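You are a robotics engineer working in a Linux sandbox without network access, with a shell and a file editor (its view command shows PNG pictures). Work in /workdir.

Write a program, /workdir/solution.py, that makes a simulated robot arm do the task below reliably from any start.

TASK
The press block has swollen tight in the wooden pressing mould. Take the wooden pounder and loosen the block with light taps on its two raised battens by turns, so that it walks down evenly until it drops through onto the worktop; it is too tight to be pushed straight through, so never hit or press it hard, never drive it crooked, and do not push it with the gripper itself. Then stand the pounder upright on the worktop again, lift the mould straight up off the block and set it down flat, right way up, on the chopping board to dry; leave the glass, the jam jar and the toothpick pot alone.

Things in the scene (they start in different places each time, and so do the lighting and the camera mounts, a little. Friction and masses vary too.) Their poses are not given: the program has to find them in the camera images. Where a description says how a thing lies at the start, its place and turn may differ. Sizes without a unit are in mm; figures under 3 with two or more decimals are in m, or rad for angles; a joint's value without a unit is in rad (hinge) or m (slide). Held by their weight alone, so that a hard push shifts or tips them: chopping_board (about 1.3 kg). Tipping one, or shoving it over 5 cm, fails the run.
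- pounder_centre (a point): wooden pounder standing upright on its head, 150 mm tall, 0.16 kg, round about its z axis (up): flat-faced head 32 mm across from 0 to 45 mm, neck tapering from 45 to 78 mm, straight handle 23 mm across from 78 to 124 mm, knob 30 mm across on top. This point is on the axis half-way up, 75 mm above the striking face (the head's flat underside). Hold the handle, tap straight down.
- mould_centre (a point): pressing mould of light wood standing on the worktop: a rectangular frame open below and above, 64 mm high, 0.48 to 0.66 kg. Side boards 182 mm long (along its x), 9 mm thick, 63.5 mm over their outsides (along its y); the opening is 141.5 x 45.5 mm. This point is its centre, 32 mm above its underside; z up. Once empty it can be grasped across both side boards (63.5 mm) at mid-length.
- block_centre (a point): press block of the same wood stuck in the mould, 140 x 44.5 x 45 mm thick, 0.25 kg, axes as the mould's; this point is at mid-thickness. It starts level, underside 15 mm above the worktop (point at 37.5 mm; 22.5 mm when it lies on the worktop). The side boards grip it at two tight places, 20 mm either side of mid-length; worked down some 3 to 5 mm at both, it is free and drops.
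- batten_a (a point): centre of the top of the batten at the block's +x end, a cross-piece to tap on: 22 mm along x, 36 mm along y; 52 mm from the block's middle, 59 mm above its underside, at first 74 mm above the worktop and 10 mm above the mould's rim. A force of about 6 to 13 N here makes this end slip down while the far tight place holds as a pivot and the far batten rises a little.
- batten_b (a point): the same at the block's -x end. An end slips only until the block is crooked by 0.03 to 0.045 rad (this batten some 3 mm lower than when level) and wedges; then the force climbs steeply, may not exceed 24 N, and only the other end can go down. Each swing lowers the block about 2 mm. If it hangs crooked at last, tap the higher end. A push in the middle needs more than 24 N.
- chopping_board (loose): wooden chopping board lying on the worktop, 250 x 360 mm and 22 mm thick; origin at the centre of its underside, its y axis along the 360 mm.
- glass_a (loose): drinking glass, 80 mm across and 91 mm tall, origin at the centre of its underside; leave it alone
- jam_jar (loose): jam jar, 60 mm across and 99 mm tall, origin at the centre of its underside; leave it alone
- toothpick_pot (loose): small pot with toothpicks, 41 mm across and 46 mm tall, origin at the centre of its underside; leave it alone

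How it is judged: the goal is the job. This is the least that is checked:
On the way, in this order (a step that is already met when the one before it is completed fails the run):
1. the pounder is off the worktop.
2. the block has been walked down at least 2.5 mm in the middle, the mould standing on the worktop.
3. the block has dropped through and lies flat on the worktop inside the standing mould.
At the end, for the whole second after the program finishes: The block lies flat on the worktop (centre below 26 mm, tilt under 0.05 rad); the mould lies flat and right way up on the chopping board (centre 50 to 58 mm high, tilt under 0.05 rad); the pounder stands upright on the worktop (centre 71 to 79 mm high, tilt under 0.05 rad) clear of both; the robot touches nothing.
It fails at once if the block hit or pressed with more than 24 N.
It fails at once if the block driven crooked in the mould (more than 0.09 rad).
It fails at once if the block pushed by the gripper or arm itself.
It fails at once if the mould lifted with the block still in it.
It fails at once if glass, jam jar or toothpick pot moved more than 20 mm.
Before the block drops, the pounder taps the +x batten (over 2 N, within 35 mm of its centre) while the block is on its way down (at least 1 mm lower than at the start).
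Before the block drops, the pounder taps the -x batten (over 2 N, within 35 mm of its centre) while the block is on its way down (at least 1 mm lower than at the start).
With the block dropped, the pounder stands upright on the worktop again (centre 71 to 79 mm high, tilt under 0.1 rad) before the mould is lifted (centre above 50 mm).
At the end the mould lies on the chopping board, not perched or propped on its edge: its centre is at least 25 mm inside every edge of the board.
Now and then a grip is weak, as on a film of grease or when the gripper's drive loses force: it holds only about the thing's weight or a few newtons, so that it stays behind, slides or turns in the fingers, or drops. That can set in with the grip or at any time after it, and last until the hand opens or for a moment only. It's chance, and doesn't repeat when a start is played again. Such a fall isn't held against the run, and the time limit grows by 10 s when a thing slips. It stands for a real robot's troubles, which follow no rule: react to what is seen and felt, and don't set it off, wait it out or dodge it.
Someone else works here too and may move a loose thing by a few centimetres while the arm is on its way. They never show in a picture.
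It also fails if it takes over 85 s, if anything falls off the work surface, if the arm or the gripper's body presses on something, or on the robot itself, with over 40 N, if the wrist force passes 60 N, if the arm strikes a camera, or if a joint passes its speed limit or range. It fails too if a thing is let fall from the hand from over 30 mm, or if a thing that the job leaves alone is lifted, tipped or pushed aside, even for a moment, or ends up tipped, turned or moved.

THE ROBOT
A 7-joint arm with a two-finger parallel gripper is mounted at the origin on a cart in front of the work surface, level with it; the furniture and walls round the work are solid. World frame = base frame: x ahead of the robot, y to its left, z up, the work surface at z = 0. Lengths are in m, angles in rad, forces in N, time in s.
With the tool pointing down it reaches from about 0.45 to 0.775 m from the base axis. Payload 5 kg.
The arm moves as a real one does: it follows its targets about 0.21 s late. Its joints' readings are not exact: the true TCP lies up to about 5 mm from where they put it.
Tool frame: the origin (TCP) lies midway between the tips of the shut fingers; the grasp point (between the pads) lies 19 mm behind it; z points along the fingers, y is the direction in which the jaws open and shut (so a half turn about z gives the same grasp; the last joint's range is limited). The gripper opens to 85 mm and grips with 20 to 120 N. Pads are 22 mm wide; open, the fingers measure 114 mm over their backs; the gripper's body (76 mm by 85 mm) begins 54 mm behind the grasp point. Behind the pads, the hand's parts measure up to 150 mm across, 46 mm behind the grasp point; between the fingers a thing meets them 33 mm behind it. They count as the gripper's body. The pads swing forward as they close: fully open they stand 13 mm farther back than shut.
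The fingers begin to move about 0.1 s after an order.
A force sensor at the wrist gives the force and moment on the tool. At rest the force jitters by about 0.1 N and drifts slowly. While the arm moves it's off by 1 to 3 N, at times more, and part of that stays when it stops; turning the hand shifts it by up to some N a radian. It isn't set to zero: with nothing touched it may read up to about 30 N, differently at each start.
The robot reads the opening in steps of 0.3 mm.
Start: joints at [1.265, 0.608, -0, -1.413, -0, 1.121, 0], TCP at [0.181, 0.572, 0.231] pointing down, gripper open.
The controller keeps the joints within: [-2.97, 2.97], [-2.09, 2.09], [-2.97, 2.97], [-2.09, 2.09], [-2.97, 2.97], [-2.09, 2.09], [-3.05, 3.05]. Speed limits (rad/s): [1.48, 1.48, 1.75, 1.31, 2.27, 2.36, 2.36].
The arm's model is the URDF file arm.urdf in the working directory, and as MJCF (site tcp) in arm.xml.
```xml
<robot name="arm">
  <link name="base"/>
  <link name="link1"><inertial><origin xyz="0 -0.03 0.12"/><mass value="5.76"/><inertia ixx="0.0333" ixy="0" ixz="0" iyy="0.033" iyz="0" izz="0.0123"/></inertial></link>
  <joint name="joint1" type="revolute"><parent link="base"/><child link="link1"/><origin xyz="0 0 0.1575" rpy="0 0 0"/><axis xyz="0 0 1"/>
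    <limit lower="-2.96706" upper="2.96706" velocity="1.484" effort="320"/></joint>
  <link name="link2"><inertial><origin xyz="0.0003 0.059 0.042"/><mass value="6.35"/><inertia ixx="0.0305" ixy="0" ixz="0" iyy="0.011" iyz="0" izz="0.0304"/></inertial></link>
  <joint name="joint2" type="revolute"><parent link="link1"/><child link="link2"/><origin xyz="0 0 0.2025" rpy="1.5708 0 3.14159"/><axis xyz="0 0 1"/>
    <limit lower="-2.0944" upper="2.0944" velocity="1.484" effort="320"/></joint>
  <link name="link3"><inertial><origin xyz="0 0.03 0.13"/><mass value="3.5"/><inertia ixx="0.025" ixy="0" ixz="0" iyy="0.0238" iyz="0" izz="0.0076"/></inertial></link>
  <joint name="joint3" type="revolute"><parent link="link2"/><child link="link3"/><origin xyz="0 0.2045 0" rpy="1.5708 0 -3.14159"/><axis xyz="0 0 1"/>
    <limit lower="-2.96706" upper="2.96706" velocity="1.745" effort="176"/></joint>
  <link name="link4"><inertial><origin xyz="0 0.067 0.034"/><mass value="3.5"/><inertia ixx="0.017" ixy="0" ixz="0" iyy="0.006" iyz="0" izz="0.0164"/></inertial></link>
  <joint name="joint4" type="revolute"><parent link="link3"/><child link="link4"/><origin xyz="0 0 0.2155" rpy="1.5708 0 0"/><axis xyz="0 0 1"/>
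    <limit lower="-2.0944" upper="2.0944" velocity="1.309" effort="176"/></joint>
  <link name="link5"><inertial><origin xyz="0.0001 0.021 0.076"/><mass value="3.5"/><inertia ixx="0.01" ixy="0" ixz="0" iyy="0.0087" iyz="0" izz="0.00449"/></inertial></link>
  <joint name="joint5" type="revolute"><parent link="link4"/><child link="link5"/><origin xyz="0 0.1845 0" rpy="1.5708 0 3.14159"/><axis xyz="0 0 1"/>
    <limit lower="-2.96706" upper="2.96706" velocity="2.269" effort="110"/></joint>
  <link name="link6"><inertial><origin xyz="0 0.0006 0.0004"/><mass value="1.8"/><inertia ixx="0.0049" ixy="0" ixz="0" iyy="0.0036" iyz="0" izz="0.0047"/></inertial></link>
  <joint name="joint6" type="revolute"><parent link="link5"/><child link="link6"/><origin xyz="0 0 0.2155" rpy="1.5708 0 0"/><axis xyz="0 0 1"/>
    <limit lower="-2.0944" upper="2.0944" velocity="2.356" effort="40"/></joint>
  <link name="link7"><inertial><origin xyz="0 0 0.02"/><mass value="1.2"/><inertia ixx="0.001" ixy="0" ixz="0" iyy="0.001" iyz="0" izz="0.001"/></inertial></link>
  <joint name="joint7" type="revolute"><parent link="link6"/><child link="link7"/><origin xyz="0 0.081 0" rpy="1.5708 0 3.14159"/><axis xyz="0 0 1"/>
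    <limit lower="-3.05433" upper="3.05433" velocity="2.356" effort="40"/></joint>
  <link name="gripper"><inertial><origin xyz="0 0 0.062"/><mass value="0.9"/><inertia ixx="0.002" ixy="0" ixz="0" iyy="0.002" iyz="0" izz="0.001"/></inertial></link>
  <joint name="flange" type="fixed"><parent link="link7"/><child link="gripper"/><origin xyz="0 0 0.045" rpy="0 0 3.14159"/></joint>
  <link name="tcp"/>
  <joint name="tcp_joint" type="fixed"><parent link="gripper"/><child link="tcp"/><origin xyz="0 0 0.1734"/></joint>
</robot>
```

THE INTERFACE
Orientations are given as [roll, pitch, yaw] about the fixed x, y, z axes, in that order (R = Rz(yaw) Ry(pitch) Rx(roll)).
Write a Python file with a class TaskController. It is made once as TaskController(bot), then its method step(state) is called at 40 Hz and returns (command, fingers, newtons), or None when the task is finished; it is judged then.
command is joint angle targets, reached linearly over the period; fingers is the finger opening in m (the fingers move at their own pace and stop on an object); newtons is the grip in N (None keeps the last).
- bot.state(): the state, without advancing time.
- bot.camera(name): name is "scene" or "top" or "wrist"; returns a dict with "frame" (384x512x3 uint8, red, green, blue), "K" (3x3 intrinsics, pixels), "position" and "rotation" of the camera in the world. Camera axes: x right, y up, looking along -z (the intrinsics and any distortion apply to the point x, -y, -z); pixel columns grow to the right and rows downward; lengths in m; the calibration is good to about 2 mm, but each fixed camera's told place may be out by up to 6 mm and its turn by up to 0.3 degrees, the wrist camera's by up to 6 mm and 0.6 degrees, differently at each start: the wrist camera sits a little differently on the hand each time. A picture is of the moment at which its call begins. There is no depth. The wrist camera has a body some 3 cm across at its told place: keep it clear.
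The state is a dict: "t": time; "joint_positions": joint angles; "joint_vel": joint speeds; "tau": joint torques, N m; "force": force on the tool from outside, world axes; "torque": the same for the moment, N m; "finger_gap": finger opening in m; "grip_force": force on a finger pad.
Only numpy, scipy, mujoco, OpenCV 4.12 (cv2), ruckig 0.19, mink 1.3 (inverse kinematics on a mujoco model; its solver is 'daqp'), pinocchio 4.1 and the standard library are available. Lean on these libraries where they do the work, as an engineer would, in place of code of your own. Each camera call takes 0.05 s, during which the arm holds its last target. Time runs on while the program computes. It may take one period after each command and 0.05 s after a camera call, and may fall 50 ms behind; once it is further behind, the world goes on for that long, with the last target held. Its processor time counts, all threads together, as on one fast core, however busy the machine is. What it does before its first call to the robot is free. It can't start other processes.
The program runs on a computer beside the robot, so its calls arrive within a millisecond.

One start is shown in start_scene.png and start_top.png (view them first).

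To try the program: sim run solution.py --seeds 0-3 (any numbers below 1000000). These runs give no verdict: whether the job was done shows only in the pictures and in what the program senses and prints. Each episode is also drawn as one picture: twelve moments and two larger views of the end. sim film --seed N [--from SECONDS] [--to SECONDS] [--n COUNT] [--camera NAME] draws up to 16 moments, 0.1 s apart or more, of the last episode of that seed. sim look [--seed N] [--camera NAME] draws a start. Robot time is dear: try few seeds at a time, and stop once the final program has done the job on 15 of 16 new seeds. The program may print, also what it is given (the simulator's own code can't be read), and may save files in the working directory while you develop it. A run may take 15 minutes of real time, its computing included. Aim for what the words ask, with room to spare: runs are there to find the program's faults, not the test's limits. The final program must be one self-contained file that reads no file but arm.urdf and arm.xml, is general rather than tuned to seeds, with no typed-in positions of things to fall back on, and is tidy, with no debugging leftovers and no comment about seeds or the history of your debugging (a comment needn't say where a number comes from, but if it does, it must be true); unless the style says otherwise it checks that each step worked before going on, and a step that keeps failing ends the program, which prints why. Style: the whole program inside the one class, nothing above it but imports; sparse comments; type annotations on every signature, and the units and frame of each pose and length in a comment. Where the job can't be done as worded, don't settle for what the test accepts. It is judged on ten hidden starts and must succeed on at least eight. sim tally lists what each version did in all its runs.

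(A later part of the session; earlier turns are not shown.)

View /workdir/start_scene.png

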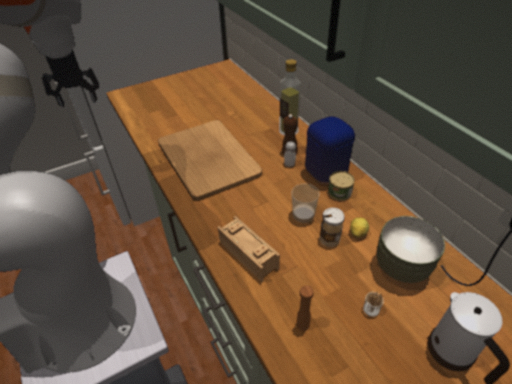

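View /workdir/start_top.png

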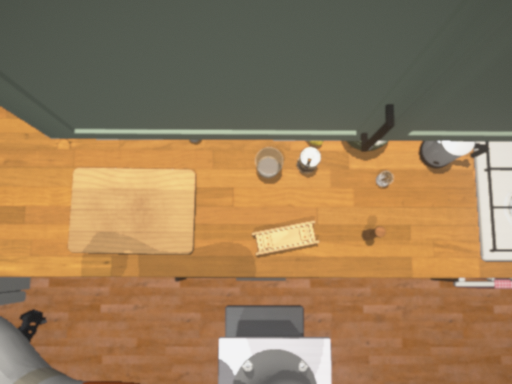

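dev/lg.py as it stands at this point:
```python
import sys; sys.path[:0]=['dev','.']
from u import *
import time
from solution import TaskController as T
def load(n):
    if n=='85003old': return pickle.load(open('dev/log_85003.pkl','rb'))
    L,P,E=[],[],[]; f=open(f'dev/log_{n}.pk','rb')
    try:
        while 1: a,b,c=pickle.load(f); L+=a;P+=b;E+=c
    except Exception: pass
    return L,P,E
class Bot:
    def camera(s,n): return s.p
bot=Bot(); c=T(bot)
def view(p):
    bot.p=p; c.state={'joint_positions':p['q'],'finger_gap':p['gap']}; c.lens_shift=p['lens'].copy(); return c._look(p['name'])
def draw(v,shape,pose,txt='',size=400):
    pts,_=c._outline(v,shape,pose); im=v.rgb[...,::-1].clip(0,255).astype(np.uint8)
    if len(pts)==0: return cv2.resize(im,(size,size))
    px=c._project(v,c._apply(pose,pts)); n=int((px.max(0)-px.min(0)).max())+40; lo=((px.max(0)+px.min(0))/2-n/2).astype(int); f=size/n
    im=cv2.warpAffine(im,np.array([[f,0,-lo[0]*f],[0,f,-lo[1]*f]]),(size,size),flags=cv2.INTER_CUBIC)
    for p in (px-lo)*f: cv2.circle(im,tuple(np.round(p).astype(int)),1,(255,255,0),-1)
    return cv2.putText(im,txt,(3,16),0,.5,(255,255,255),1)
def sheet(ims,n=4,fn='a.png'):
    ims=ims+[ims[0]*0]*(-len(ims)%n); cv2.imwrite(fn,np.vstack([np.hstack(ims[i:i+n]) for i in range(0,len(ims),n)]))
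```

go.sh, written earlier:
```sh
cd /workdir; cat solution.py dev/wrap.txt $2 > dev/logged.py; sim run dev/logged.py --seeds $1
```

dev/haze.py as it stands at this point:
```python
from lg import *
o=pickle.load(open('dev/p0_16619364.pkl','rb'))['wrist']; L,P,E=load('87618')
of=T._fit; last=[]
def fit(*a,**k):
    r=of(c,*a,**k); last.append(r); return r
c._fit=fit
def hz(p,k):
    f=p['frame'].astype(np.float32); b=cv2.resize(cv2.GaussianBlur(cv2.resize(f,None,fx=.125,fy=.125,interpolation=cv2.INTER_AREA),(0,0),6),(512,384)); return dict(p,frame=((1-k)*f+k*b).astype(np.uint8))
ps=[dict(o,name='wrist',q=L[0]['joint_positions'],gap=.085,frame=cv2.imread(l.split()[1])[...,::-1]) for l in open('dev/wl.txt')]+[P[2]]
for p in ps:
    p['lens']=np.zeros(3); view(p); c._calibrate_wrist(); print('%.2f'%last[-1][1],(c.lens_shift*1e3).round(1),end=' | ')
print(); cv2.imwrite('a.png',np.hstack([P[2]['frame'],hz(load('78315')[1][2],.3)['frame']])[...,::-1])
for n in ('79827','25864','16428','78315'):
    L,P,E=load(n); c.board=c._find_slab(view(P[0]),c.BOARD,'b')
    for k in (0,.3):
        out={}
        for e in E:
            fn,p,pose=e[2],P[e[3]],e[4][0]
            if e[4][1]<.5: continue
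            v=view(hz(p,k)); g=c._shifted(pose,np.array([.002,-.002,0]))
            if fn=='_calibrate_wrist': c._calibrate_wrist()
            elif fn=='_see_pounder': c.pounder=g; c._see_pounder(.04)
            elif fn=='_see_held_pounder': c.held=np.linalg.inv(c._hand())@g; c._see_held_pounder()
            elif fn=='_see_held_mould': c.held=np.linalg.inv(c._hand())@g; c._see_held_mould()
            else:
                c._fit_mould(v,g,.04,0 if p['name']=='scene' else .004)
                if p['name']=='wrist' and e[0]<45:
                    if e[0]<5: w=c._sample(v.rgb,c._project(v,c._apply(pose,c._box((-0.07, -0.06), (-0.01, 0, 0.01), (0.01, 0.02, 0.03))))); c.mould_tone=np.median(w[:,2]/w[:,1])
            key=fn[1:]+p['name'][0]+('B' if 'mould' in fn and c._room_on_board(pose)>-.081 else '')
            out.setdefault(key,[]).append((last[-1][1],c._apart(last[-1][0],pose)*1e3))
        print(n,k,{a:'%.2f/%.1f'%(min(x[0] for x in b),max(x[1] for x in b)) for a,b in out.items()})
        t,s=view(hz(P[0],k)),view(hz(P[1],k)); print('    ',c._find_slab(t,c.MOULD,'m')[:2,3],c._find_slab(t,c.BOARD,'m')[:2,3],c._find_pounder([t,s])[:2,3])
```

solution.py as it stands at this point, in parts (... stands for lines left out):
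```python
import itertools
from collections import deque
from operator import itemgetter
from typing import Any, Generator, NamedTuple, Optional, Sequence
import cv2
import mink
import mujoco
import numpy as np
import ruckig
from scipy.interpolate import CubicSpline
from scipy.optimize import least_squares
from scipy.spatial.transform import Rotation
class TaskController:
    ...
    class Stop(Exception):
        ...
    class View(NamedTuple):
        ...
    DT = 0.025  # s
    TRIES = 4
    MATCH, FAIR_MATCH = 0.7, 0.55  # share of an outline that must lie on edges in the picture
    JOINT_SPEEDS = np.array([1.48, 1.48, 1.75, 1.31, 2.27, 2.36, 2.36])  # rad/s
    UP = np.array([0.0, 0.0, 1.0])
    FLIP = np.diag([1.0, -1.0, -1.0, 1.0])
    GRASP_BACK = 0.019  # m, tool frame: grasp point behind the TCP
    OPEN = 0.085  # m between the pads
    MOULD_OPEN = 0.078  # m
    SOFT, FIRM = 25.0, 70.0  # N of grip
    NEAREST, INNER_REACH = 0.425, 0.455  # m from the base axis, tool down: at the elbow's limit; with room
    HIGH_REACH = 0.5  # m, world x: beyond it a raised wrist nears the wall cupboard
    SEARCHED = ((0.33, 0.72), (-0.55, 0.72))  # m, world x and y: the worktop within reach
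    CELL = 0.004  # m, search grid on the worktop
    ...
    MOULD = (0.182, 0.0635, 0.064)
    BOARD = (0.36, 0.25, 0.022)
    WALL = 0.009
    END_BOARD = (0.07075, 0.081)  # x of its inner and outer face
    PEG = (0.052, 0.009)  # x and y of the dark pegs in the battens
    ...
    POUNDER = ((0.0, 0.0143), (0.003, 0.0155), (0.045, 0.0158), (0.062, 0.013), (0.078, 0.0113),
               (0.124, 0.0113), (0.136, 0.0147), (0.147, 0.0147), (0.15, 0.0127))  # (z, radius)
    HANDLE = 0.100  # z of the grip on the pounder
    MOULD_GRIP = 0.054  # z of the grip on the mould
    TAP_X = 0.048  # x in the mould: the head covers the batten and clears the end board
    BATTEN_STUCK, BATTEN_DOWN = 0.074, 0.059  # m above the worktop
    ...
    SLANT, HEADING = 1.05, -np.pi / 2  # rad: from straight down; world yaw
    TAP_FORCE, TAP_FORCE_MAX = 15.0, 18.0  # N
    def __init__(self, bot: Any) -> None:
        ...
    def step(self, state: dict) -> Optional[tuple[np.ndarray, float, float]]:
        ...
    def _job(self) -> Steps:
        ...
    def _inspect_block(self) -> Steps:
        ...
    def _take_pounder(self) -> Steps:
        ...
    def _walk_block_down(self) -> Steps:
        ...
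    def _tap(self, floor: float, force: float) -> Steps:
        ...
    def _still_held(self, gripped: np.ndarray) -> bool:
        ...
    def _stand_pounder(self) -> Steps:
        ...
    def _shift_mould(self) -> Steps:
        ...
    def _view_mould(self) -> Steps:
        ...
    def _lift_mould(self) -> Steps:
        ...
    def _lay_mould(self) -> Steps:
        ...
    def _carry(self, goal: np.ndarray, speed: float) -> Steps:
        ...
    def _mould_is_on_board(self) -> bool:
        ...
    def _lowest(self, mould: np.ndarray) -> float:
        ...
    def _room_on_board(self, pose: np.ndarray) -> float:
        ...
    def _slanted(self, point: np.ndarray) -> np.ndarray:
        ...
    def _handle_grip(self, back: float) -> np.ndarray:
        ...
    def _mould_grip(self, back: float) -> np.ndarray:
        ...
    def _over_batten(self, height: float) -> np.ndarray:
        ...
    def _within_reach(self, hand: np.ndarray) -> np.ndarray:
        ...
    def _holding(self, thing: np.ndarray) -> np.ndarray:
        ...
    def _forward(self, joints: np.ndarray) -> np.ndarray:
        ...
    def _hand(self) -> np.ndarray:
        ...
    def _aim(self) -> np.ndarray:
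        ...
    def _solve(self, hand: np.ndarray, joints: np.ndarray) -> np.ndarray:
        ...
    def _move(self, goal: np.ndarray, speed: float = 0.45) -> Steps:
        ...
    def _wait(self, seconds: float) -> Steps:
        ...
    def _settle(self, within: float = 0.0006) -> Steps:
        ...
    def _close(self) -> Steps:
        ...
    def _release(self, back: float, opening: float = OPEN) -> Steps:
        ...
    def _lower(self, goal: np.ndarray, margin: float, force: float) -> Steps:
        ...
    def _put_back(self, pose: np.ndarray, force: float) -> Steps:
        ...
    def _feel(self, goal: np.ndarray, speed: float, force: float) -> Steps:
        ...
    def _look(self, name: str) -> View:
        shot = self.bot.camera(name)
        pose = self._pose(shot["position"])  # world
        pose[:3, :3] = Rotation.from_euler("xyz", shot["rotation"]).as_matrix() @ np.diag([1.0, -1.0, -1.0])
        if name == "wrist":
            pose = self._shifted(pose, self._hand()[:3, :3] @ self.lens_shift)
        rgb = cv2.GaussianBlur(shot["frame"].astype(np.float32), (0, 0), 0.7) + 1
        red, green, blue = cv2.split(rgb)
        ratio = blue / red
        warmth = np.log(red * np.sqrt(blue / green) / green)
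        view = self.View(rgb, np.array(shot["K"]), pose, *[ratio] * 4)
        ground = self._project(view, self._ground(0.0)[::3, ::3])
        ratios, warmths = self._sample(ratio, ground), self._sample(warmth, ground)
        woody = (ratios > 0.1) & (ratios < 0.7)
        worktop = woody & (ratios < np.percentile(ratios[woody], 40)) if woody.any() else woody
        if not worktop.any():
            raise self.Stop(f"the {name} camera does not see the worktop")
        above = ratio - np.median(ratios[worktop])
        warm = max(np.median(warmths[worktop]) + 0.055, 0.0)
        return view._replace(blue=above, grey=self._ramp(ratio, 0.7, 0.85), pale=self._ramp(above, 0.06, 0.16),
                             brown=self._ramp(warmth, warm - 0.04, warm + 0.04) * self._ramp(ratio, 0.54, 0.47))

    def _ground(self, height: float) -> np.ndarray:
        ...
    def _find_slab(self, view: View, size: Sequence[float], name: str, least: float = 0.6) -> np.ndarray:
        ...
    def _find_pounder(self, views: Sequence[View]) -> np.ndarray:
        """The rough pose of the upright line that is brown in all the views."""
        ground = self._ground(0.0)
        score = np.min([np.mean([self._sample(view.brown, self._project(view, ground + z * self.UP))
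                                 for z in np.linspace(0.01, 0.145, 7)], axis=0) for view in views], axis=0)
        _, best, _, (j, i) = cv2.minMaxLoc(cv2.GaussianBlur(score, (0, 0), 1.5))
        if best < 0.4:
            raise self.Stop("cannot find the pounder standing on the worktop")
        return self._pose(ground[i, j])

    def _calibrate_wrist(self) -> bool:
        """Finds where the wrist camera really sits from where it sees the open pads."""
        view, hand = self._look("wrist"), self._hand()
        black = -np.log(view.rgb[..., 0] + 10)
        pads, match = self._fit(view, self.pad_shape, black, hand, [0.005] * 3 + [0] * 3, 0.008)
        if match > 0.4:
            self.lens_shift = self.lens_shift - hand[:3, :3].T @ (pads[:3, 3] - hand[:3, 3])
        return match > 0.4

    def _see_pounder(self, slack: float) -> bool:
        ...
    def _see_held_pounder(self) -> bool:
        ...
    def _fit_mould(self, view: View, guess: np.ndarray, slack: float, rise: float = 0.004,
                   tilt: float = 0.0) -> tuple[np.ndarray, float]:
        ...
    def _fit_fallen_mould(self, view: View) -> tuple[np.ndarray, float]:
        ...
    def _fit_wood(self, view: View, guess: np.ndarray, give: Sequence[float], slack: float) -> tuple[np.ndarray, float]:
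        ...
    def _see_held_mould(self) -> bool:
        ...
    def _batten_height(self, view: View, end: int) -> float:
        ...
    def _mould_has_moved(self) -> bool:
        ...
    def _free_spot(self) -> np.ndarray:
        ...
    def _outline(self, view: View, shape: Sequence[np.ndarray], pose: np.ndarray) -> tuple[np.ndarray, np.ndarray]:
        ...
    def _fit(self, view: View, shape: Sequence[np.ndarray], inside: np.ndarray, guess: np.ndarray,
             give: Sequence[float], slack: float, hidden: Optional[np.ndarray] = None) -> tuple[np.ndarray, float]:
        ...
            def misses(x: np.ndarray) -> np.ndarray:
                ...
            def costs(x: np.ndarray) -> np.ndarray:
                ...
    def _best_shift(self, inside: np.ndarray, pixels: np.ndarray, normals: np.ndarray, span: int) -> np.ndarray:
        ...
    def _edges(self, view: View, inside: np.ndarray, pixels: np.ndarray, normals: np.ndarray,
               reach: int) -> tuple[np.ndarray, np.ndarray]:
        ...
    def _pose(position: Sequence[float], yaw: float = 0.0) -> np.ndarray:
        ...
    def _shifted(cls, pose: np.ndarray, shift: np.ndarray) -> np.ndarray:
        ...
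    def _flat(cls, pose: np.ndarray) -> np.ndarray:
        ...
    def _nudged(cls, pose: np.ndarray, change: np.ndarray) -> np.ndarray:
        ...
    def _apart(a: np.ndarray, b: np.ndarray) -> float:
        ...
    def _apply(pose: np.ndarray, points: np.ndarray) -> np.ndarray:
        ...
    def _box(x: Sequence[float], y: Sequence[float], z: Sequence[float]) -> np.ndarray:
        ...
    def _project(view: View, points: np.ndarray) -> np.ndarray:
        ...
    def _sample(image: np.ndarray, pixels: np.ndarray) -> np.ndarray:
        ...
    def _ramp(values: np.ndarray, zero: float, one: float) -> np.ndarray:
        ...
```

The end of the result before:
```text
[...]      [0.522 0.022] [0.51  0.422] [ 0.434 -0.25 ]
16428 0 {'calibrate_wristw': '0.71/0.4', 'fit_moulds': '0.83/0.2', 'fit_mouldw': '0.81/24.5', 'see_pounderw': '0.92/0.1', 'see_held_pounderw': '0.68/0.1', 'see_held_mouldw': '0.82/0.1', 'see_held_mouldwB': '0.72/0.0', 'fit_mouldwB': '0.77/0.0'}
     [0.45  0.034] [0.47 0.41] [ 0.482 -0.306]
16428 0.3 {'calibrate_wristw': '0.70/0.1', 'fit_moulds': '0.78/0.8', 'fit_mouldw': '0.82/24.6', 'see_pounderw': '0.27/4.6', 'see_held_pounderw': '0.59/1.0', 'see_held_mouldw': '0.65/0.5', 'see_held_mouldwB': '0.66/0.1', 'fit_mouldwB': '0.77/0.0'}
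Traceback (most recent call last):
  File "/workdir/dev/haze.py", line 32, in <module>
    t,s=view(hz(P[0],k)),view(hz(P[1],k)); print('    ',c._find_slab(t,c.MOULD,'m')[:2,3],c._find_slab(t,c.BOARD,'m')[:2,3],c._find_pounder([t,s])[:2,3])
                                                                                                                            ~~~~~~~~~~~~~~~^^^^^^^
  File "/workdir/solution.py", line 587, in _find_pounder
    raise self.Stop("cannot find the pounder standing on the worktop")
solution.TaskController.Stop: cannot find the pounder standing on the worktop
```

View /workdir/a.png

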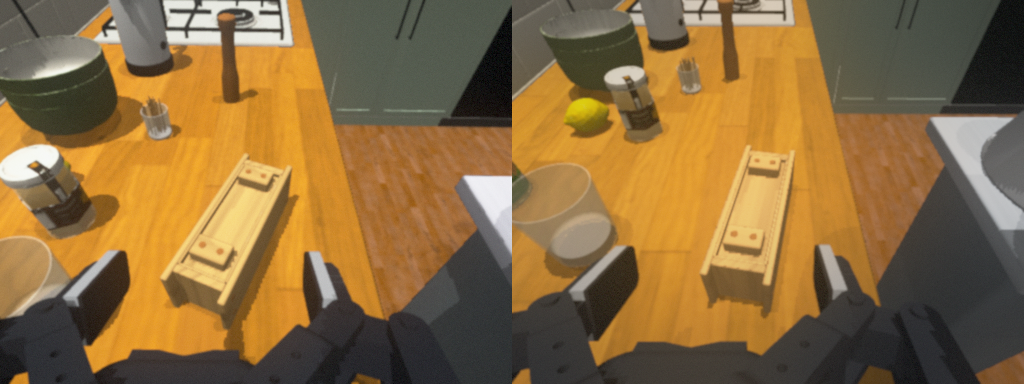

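```bash
cd /workdir && python3 - <<'E'
s=open('solution.py').read()
def rep(a,b):
    global s
    assert a in s,a
    s=s.replace(a,b)
rep('''        warm = max(np.median(warmths[worktop]) + 0.055, 0.0)
''','''        plain = np.median(warmths[worktop])
        warmer = (warmth - plain) / max(0.1 - plain, 0.11)
''')
rep("brown=self._ramp(warmth, warm - 0.04, warm + 0.04) *","brown=self._ramp(warmer, 0.2, 0.65) *")
rep("        if best < 0.4:","        if best < 0.3:")
rep("        return match > 0.4\n","        return match > 0.5\n"); rep("        if match > 0.4:","        if match > 0.5:")
open('solution.py','w').write(s)
s=open('dev/haze.py').read()
s=s.replace("for k in (0,.3)","for k in (0,.15,.3)").replace("print('    ',c._find_slab(t,c.MOULD,'m')[:2,3],c._find_slab(t,c.BOARD,'m')[:2,3],c._find_pounder([t,s])[:2,3])","g=c._ground(0); sc=cv2.GaussianBlur(np.min([np.mean([c._sample(v.brown,c._project(v,g+z*c.UP)) for z in np.linspace(.01,.145,7)],axis=0) for v in (t,s)],axis=0),(0,0),1.5); i=np.unravel_index(sc.argmax(),sc.shape); print('      find',g[i][:2],sc.max().round(2),sc[np.linalg.norm(g-g[i],axis=2)>.05].max().round(2))").replace("if e[4][1]<.5: continue","if e[4][1]<.5 or ('pounder' not in fn): continue").replace("'78315'):","'78315','11575','63333','75859'):")
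open('dev/haze.py','w').write(s)
E
python3 dev/haze.py | tail -n +2
```

```text
79827 0 {'see_pounderw': '0.98/1.7', 'see_held_pounderw': '0.68/1.1'}
      find [ 0.55  -0.262] 0.79 0.04
79827 0.15 {'see_pounderw': '0.99/1.4', 'see_held_pounderw': '0.65/1.0'}
      find [ 0.546 -0.262] 0.86 0.03
79827 0.3 {'see_pounderw': '0.97/1.1', 'see_held_pounderw': '0.62/0.9'}
      find [ 0.546 -0.262] 0.68 0.05
25864 0 {'see_pounderw': '0.92/2.4', 'see_held_pounderw': '0.62/1.6'}
      find [ 0.434 -0.25 ] 0.8 0.04
25864 0.15 {'see_pounderw': '0.92/1.7', 'see_held_pounderw': '0.62/1.4'}
      find [ 0.434 -0.25 ] 0.83 0.02
25864 0.3 {'see_pounderw': '0.90/1.3', 'see_held_pounderw': '0.62/1.5'}
      find [ 0.434 -0.25 ] 0.59 0.02
16428 0 {'see_pounderw': '0.92/2.6', 'see_held_pounderw': '0.71/1.3'}
      find [ 0.482 -0.302] 0.74 0.05
16428 0.15 {'see_pounderw': '0.92/2.2', 'see_held_pounderw': '0.70/1.3'}
      find [ 0.482 -0.306] 0.59 0.03
16428 0.3 {'see_pounderw': '0.92/1.8', 'see_held_pounderw': '0.66/1.3'}
      find [ 0.482 -0.306] 0.4 0.02
78315 0 {'see_pounderw': '1.00/1.3', 'see_held_pounderw': '0.66/1.1'}
      find [ 0.518 -0.302] 0.65 0.06
78315 0.15 {'see_pounderw': '0.99/1.0', 'see_held_pounderw': '0.66/1.1'}
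      find [ 0.522 -0.302] 0.75 0.04
78315 0.3 {'see_pounderw': '0.99/0.6', 'see_held_pounderw': '0.66/1.1'}
      find [ 0.522 -0.302] 0.55 0.02
11575 0 {'see_pounderw': '0.86/3.3', 'see_held_pounderw': '0.68/2.6'}
      find [ 0.454 -0.302] 0.52 0.05
11575 0.15 {'see_pounderw': '0.86/3.0', 'see_held_pounderw': '0.67/2.6'}
      find [ 0.454 -0.294] 0.65 0.02
11575 0.3 {'see_pounderw': '0.87/2.4', 'see_held_pounderw': '0.66/2.7'}
      find [ 0.454 -0.294] 0.48 0.0
63333 0 {'see_pounderw': '0.84/4.3', 'see_held_pounderw': '0.68/3.0'}
      find [ 0.502 -0.222] 0.86 0.03
63333 0.15 {'see_pounderw': '0.83/3.8', 'see_held_pounderw': '0.64/2.8'}
      find [ 0.502 -0.222] 0.78 0.01
63333 0.3 {'see_pounderw': '0.83/3.0', 'see_held_pounderw': '0.62/2.8'}
      find [ 0.502 -0.222] 0.52 0.0
75859 0 {'see_pounderw': '0.95/3.5', 'see_held_pounderw': '0.63/2.7'}
      find [ 0.51  -0.306] 0.83 0.05
75859 0.15 {'see_pounderw': '0.95/3.1', 'see_held_pounderw': '0.61/3.0'}
      find [ 0.51  -0.306] 0.86 0.02
75859 0.3 {'see_pounderw': '0.93/2.8', 'see_held_pounderw': '0.59/3.2'}
      find [ 0.51  -0.306] 0.81 0.0
```

```bash
cd /workdir && sed -i 's/if best < 0.3:/if best < 0.2:/' solution.py && bash dev/go.sh 8-13 dev/short.txt | grep -e seed -e match -e Stop -e batten -e upset | grep -v drawn | cut -c1-260
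```

```bash
cd /workdir && sim run solution.py --seeds 200-203
```

```text
seed 8: ran (6.96 s, 0.61 s of it while the program computed)
  peaks (forces smoothed over 0.04 s; joint_speed as a share of its limit): {'wrist_N': 1.98, 'joint_speed': 0.71}; upsets: ['pounder was moved 16 mm at 5.0 s']
    t 3.4 batten 1 73.5
    t 3.4 batten -1 73.5
    matches [('calibrat', 0.69), ('fit_moul', 0.96), ('fit_moul', 0.95), ('see_poun', 0.95)] mould [0.457 0.039] pounder [ 0.436 -0.302] board [0.482 0.426]
seed 9: ran (6.92 s, 0.87 s of it while the program computed)
  peaks (forces smoothed over 0.04 s; joint_speed as a share of its limit): {'wrist_N': 2.12, 'joint_speed': 0.72}; upsets: ['pounder was moved 22 mm at 5.0 s']
    t 3.5 batten 1 75.0
    t 3.5 batten -1 73.5
    matches [('calibrat', 0.71), ('fit_moul', 0.97), ('fit_moul', 0.91), ('see_poun', 1.0)] mould [ 0.513 -0.026] pounder [ 0.458 -0.319] board [0.486 0.426]
seed 10: ran (6.61 s, 0.73 s of it while the program computed)
    t 3.5 batten 1 75.5
    t 3.5 batten -1 74.5
    matches [('calibrat', 0.73), ('fit_moul', 0.95), ('fit_moul', 0.96), ('see_poun', 0.98)] mould [ 0.463 -0.04 ] pounder [ 0.441 -0.256] board [0.53  0.458]
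seed 11: ran (6.78 s, 0.73 s of it while the program computed)
    t 3.5 batten 1 74.5
    t 3.5 batten -1 74.5
    matches [('calibrat', 0.74), ('fit_moul', 0.97), ('fit_moul', 0.96), ('see_poun', 0.98)] mould [0.435 0.006] pounder [ 0.553 -0.257] board [0.506 0.362]
seed 12: ran (6.67 s, 0.42 s of it while the program computed)
    t 3.2 batten 1 74.5
    t 3.2 batten -1 74.5
    matches [('calibrat', 0.7), ('fit_moul', 0.93), ('fit_moul', 0.96), ('see_poun', 0.94)] mould [0.473 0.051] pounder [ 0.467 -0.269] board [0.514 0.378]
seed 13: ran (6.41 s, 0.43 s of it while the program computed)
  peaks (forces smoothed over 0.04 s; joint_speed as a share of its limit): {'wrist_N': 1.99, 'joint_speed': 0.71}; upsets: ['pounder was moved 32 mm at 4.2 s']
    t 3.2 batten 1 75.0
    t 3.2 batten -1 73.5
    matches [('calibrat', 0.76), ('fit_moul', 0.96), ('fit_moul', 0.98), ('see_poun', 1.0)] mould [0.516 0.027] pounder [ 0.492 -0.232] board [0.51  0.406]
```

```text
seed 200: ran (57.63 s, 0.96 s of it while the program computed)
  peaks (forces smoothed over 0.04 s; joint_speed as a share of its limit): {'wrist_N': 12.87, 'joint_speed': 0.71}
  printed:
    Done: block out, pounder standing, mould on the board.
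seed 201: ran (56.27 s, 0.82 s of it while the program computed)
  peaks (forces smoothed over 0.04 s; joint_speed as a share of its limit): {'wrist_N': 13.37, 'joint_speed': 0.72}
  printed:
    Done: block out, pounder standing, mould on the board.
seed 202: ran (56.83 s, 0.9 s of it while the program computed)
  peaks (forces smoothed over 0.04 s; joint_speed as a share of its limit): {'wrist_N': 13.15, 'joint_speed': 0.71}
  printed:
    Done: block out, pounder standing, mould on the board.
seed 203: ran (59.28 s, 0.9 s of it while the program computed)
  peaks (forces smoothed over 0.04 s; joint_speed as a share of its limit): {'wrist_N': 12.98, 'joint_speed': 0.71}; upsets: ['pounder was moved 23 mm at 4.7 s']
  printed:
    The mould has slipped in the fingers.
    Done: block out, pounder standing, mould on the board.
seed 200 drawn, picture: /workdir/pics/film_38_200.png
seed 201 drawn, picture: /workdir/pics/film_38_201.png
seed 202 drawn, picture: /workdir/pics/film_38_202.png
seed 203 drawn, picture: /workdir/pics/film_38_203.png
4 run
```

```bash
cd /workdir && sim run solution.py --seeds 204-207; sim run solution.py --seeds 208-211
```

```text
seed 204: ran (53.26 s, 0.66 s of it while the program computed)
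  peaks (forces smoothed over 0.04 s; joint_speed as a share of its limit): {'wrist_N': 12.5, 'joint_speed': 0.71}
  printed:
    Done: block out, pounder standing, mould on the board.
seed 205: ran (54.34 s, 1.04 s of it while the program computed)
  peaks (forces smoothed over 0.04 s; joint_speed as a share of its limit): {'wrist_N': 12.49, 'joint_speed': 0.72}; upsets: ['pounder was moved 21 mm at 4.6 s']
  printed:
    Done: block out, pounder standing, mould on the board.
seed 206: ran (64.12 s, 0.77 s of it while the program computed)
  peaks (forces smoothed over 0.04 s; joint_speed as a share of its limit): {'wrist_N': 13.62, 'joint_speed': 0.71}; upsets: ['pounder was moved 22 mm at 4.7 s']
  printed:
    The pounder has slipped in the fingers.
    Done: block out, pounder standing, mould on the board.
seed 207: ran (57.78 s, 1.03 s of it while the program computed)
  peaks (forces smoothed over 0.04 s; joint_speed as a share of its limit): {'wrist_N': 13.05, 'joint_speed': 0.72}; upsets: ['pounder was moved 16 mm at 4.3 s']
  printed:
    Done: block out, pounder standing, mould on the board.
seed 204 drawn, picture: /workdir/pics/film_42_204.png
seed 205 drawn, picture: /workdir/pics/film_42_205.png
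seed 206 drawn, picture: /workdir/pics/film_42_206.png
seed 207 drawn, picture: /workdir/pics/film_42_207.png
4 run
seed 208: ran (58.28 s, 1.05 s of it while the program computed)
  peaks (forces smoothed over 0.04 s; joint_speed as a share of its limit): {'wrist_N': 12.96, 'joint_speed': 0.71}
  printed:
    Done: block out, pounder standing, mould on the board.
seed 209: ran (59.34 s, 0.84 s of it while the program computed)
  peaks (forces smoothed over 0.04 s; joint_speed as a share of its limit): {'wrist_N': 12.56, 'joint_speed': 0.71}
  printed:
    Done: block out, pounder standing, mould on the board.
seed 210: ran (73.48 s, 0.83 s of it while the program computed)
  peaks (forces smoothed over 0.04 s; joint_speed as a share of its limit): {'wrist_N': 13.1, 'joint_speed': 0.71}; upsets: ['pounder was moved 23 mm at 5.1 s']
  printed:
    The pounder has slipped in the fingers.
    Done: block out, pounder standing, mould on the board.
seed 211: ran (57.38 s, 0.98 s of it while the program computed)
  peaks (forces smoothed over 0.04 s; joint_speed as a share of its limit): {'wrist_N': 12.47, 'joint_speed': 0.71}; upsets: ['pounder was moved 22 mm at 4.6 s']
  printed:
    Done: block out, pounder standing, mould on the board.
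seed 208 drawn, picture: /workdir/pics/film_46_208.png
seed 209 drawn, picture: /workdir/pics/film_46_209.png
seed 210 drawn, picture: /workdir/pics/film_46_210.png
seed 211 drawn, picture: /workdir/pics/film_46_211.png
4 run
```

```bash
cd /workdir && sim run solution.py --seeds 212-215; python3 - <<'E'
import cv2,glob,numpy as np
ims=[]
for s in range(200,216):
    f=cv2.imread(glob.glob(f'pics/film_*_{s}.png')[0])
    a=cv2.resize(f[450:675,900:1200][20:200,30:260],(345,270),interpolation=cv2.INTER_CUBIC); b=cv2.resize(f[675:,120:450],(198,270),interpolation=cv2.INTER_AREA); c=f[780:1050,680:1100]
    ims.append(cv2.putText(np.hstack([a,b,c]),str(s),(5,20),0,.7,(255,255,255),2))
for k,n in ((0,'a'),(8,'b')): cv2.imwrite(n+'.png',np.vstack([np.hstack(ims[i:i+2]) for i in range(k,k+8,2)]))
E
sim tally
```

View /workdir/a.png

View /workdir/b.png

```text
seed 212: ran (53.93 s, 0.63 s of it while the program computed)
  peaks (forces smoothed over 0.04 s; joint_speed as a share of its limit): {'wrist_N': 13.16, 'joint_speed': 0.72}
  printed:
    Done: block out, pounder standing, mould on the board.
seed 213: ran (58.39 s, 0.62 s of it while the program computed)
  peaks (forces smoothed over 0.04 s; joint_speed as a share of its limit): {'wrist_N': 12.84, 'joint_speed': 0.71}
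  printed:
    Done: block out, pounder standing, mould on the board.
seed 214: ran (56.93 s, 0.68 s of it while the program computed)
  peaks (forces smoothed over 0.04 s; joint_speed as a share of its limit): {'wrist_N': 12.92, 'joint_speed': 0.72}; upsets: ['pounder was moved 24 mm at 4.3 s']
  printed:
    Done: block out, pounder standing, mould on the board.
seed 215: ran (54.66 s, 0.76 s of it while the program computed)
  peaks (forces smoothed over 0.04 s; joint_speed as a share of its limit): {'wrist_N': 13.06, 'joint_speed': 0.72}; upsets: ['pounder was moved 25 mm at 4.5 s']
  printed:
    Done: block out, pounder standing, mould on the board.
seed 212 drawn, picture: /workdir/pics/film_50_212.png
seed 213 drawn, picture: /workdir/pics/film_50_213.png
seed 214 drawn, picture: /workdir/pics/film_50_214.png
seed 215 drawn, picture: /workdir/pics/film_50_215.png
4 run
versions 1-2: 3 runs
version 3, dev/explore.py: 1 runs, on seeds 0; peak wrist force 16 N, highest fall 0 mm, largest shift of a thing to be left alone 0 mm
version 4, dev/logged.py: 2 runs, on seeds 0-1; peak wrist force 63 N, highest fall 0 mm, largest shift of a thing to be left alone 3 mm
version 5, dev/logged.py: 1 runs, on seeds 1; peak wrist force 13 N, highest fall 0 mm, largest shift of a thing to be left alone 0 mm
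version 6, dev/logged.py: 3 runs, on seeds 1-3; peak wrist force 131 N, highest fall 0 mm, largest shift of a thing to be left alone 5 mm
version 7, dev/logged.py: 4 runs, on seeds 4-7; peak wrist force 13 N, highest fall 1 mm, largest shift of a thing to be left alone 0 mm
version 8, dev/logged.py: 4 runs, on seeds 4-7; peak wrist force 13 N, highest fall 29 mm, largest shift of a thing to be left alone 0 mm
version 9, dev/logged.py: 4 runs, on seeds 4-7; peak wrist force 13 N, highest fall 36 mm, largest shift of a thing to be left alone 0 mm
version 10, dev/logged.py: 1 runs, on seeds 6; peak wrist force 13 N, highest fall 10 mm, largest shift of a thing to be left alone 0 mm
version 11, solution.py: 4 runs, on seeds 100-103; peak wrist force 14 N, highest fall 0 mm, largest shift of a thing to be left alone 0 mm
version 12, dev/logged.py: 1 runs, on seeds 100; peak wrist force 2 N, highest fall 0 mm, largest shift of a thing to be left alone 0 mm
version 13, dev/logged.py: 6 runs, on seeds 8-13; peak wrist force 2 N, highest fall 0 mm, largest shift of a thing to be left alone 0 mm
version 14, solution.py as it stands: 16 runs, on seeds 200-215; peak wrist force 14 N, highest fall 1 mm, largest shift of a thing to be left alone 0 mm
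```

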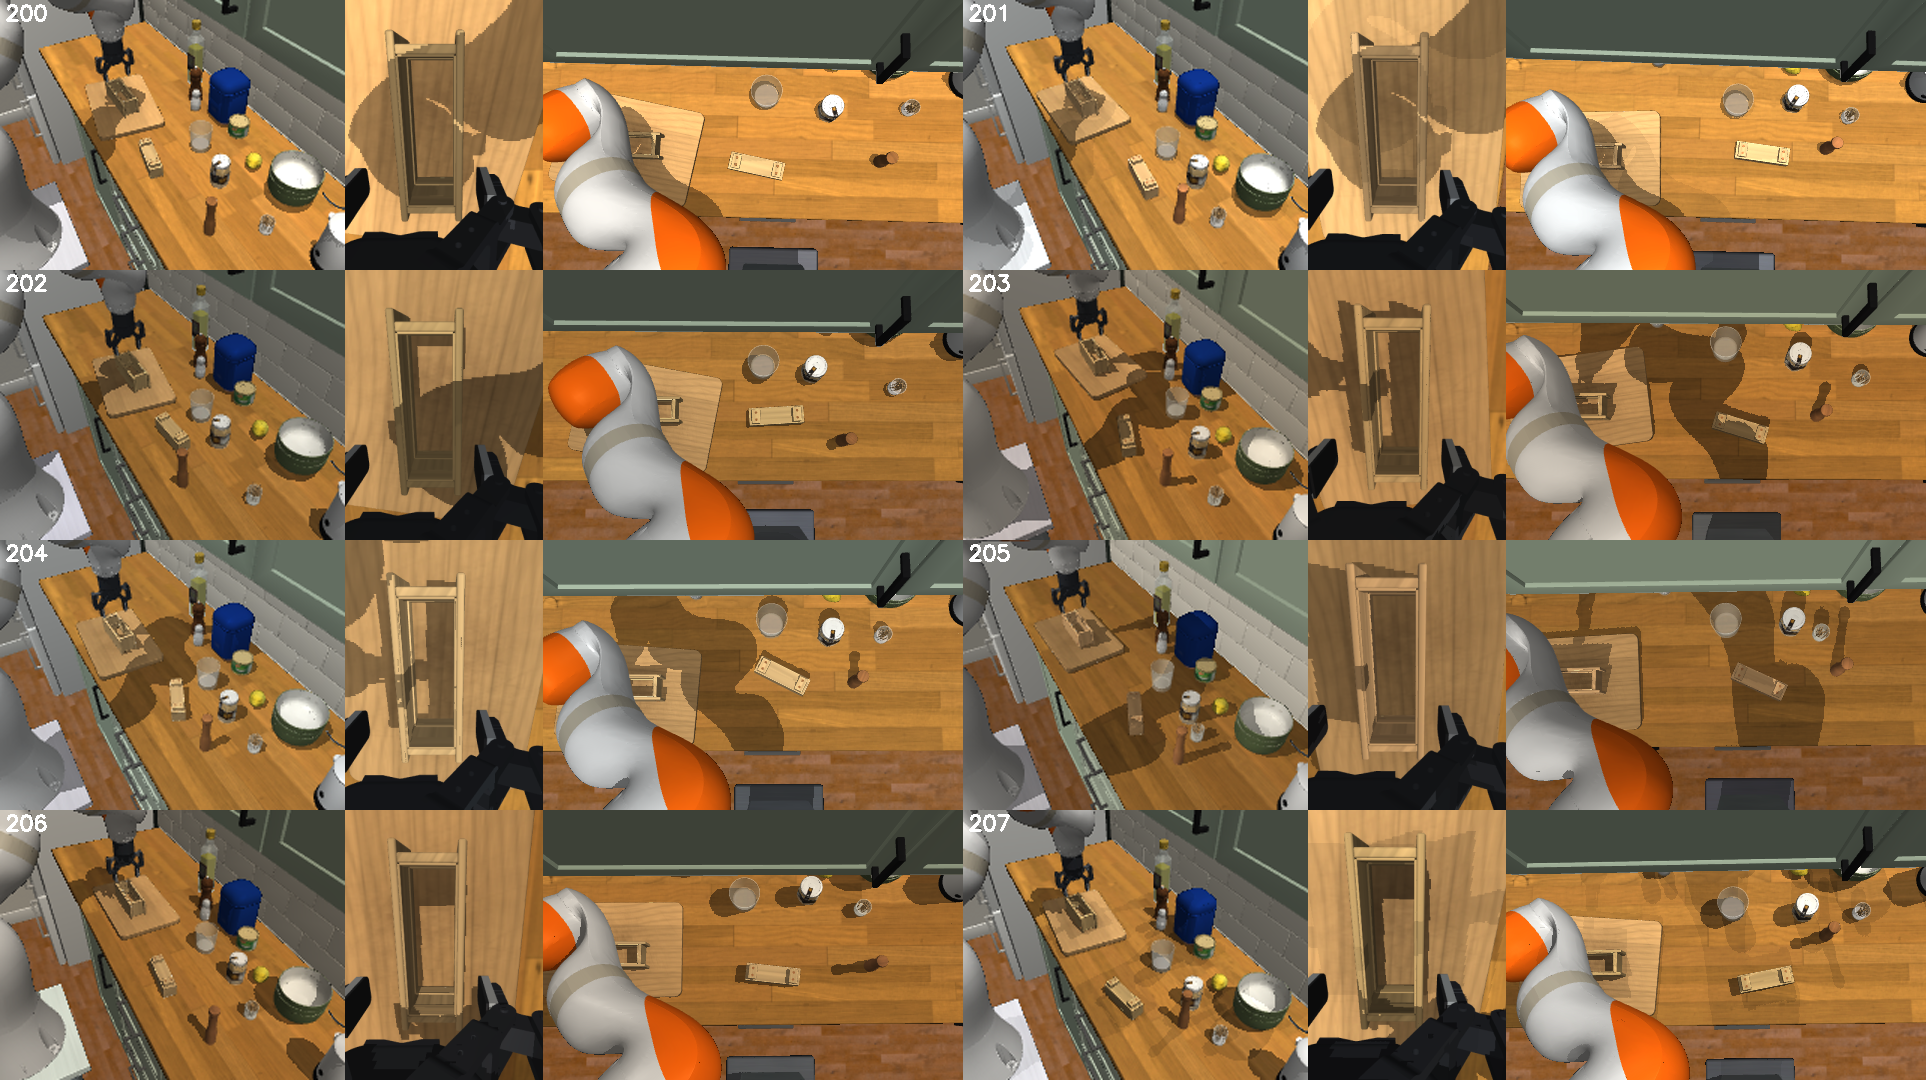

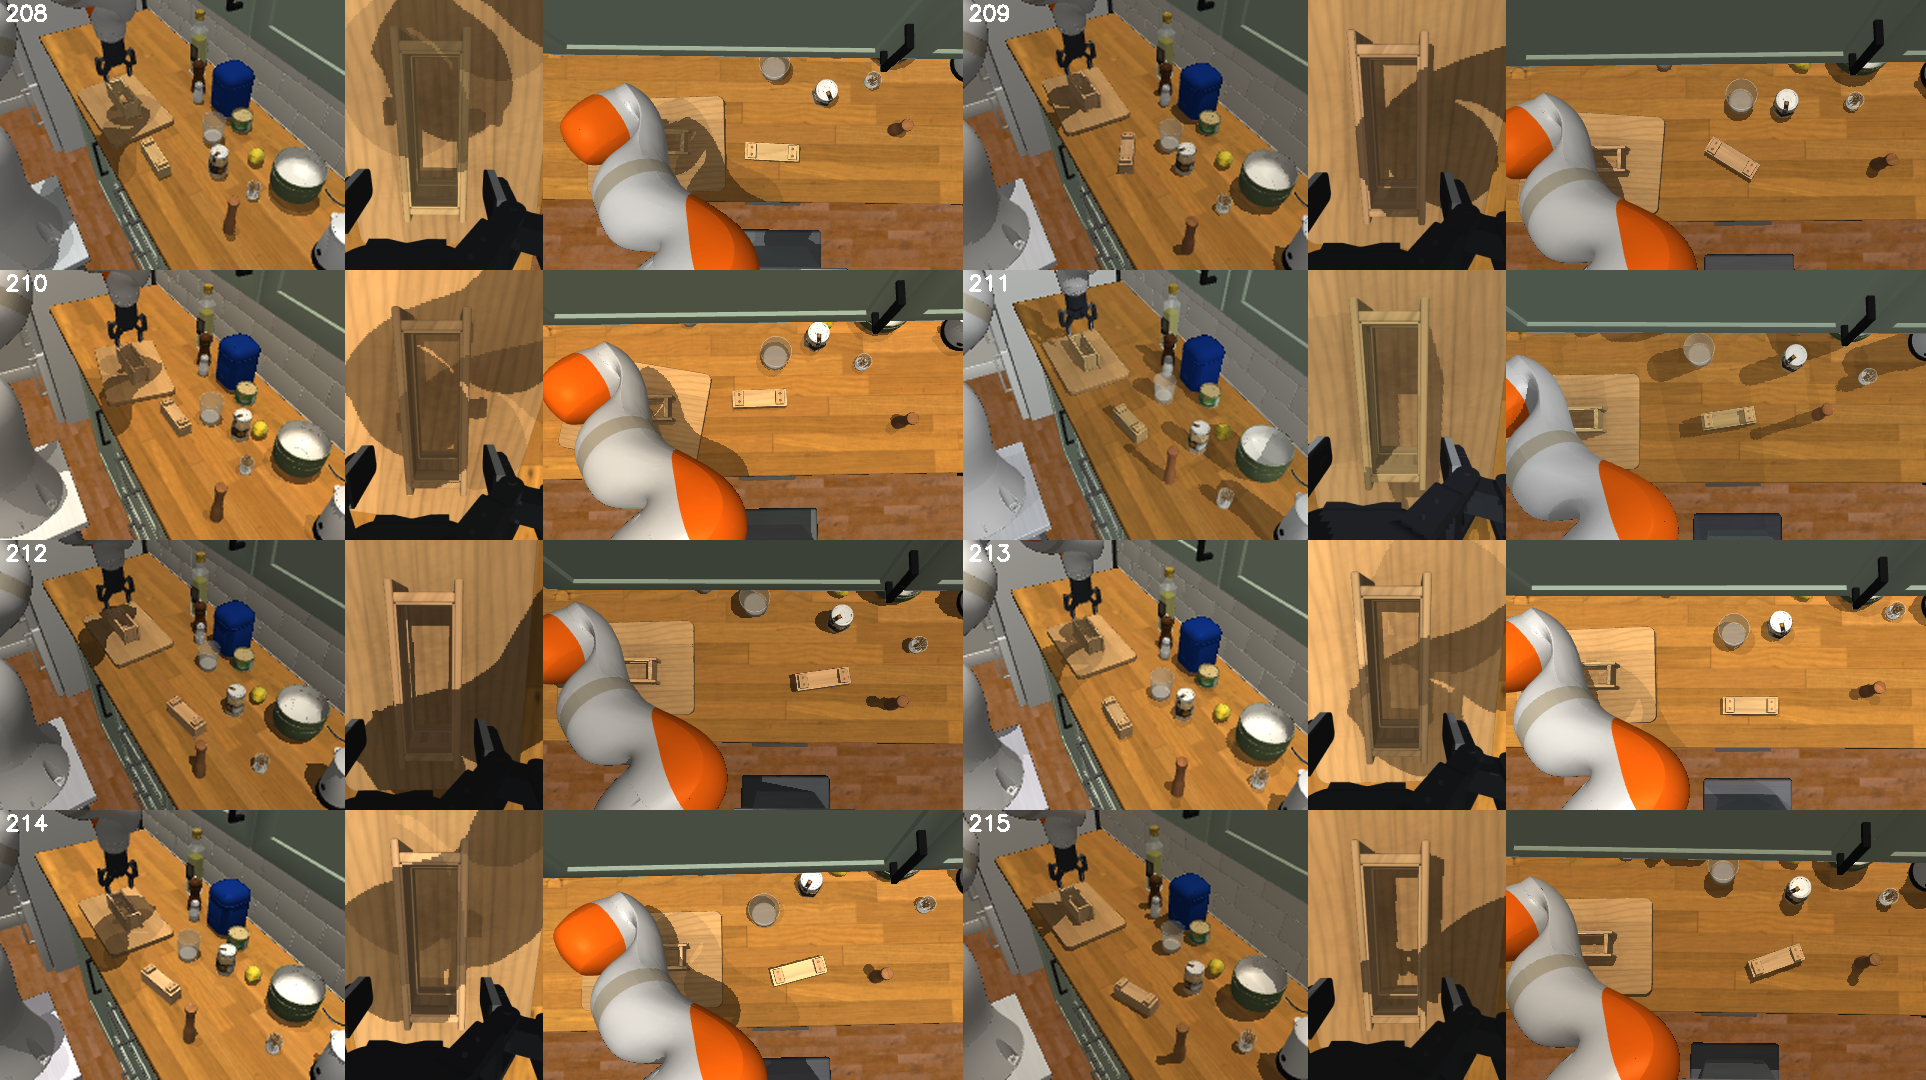

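```bash
cd /workdir && python3 - <<'E'
import sys; sys.path[:0]=['dev']
from lg import *
for n in ('75859','11575','63333'):
    L,P,E=load(n); S=[p for p in P if p['name']=='scene']; a,b=view(S[0]),view(S[-1])
    if n=='75859':
        cv2.imwrite('a.png',np.hstack([cv2.resize(p['frame'][150:270,240:360,::-1],None,fx=6,fy=6,interpolation=cv2.INTER_CUBIC) for p in (S[0],S[-1])]))
        x=[np.clip(v.blue[172:214,266:304],0,.5).astype(np.float64) for v in (a,b)]; print('times',S[0]['t'],S[-1]['t'],'glass shift px',cv2.phaseCorrelate(*x))
E
grep -n -i -e seed -e debug solution.py; awk 'length>120' solution.py | wc -l; rm -f o.txt m_top.png m_scene.png b.png
```

View /workdir/a.png

```text
times 0.0 55.2 glass shift px ((-0.12785067333290812, 0.3329666870476089), 0.8572222010789475)
0
```

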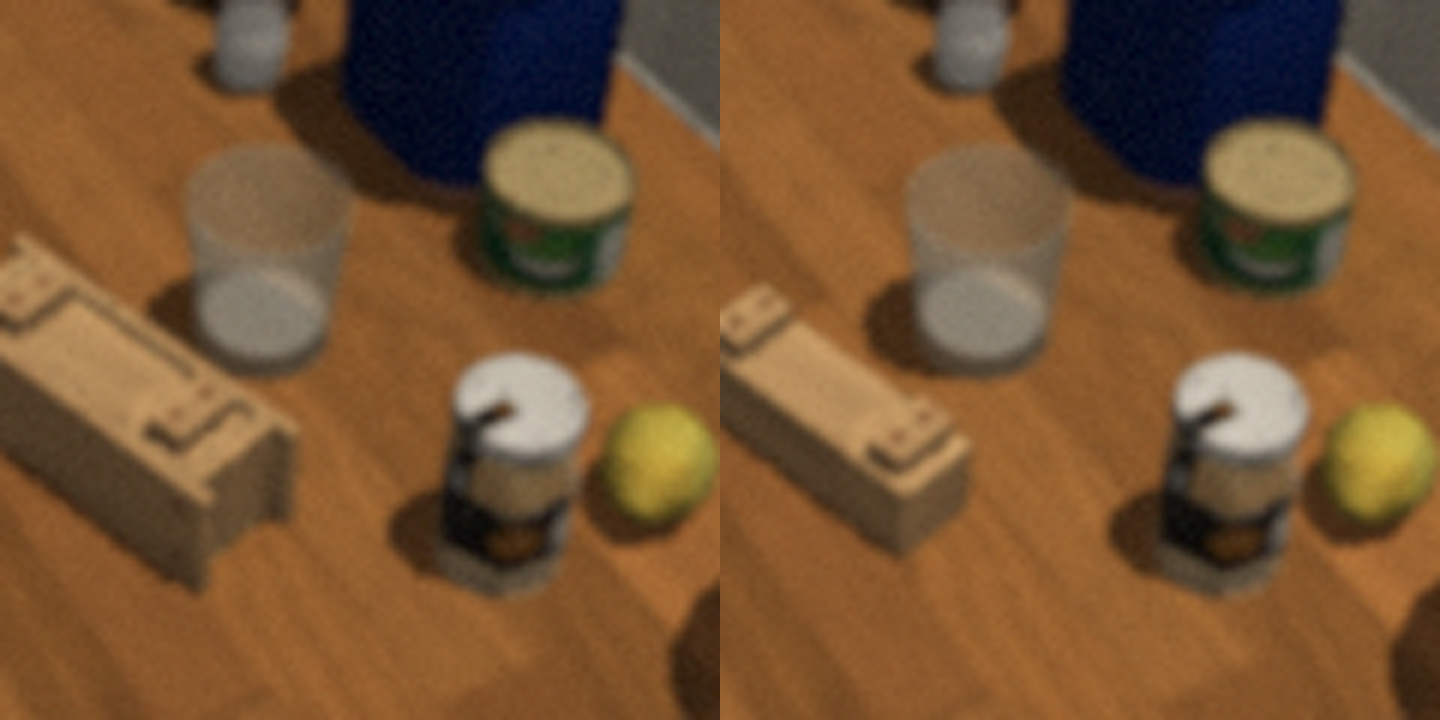

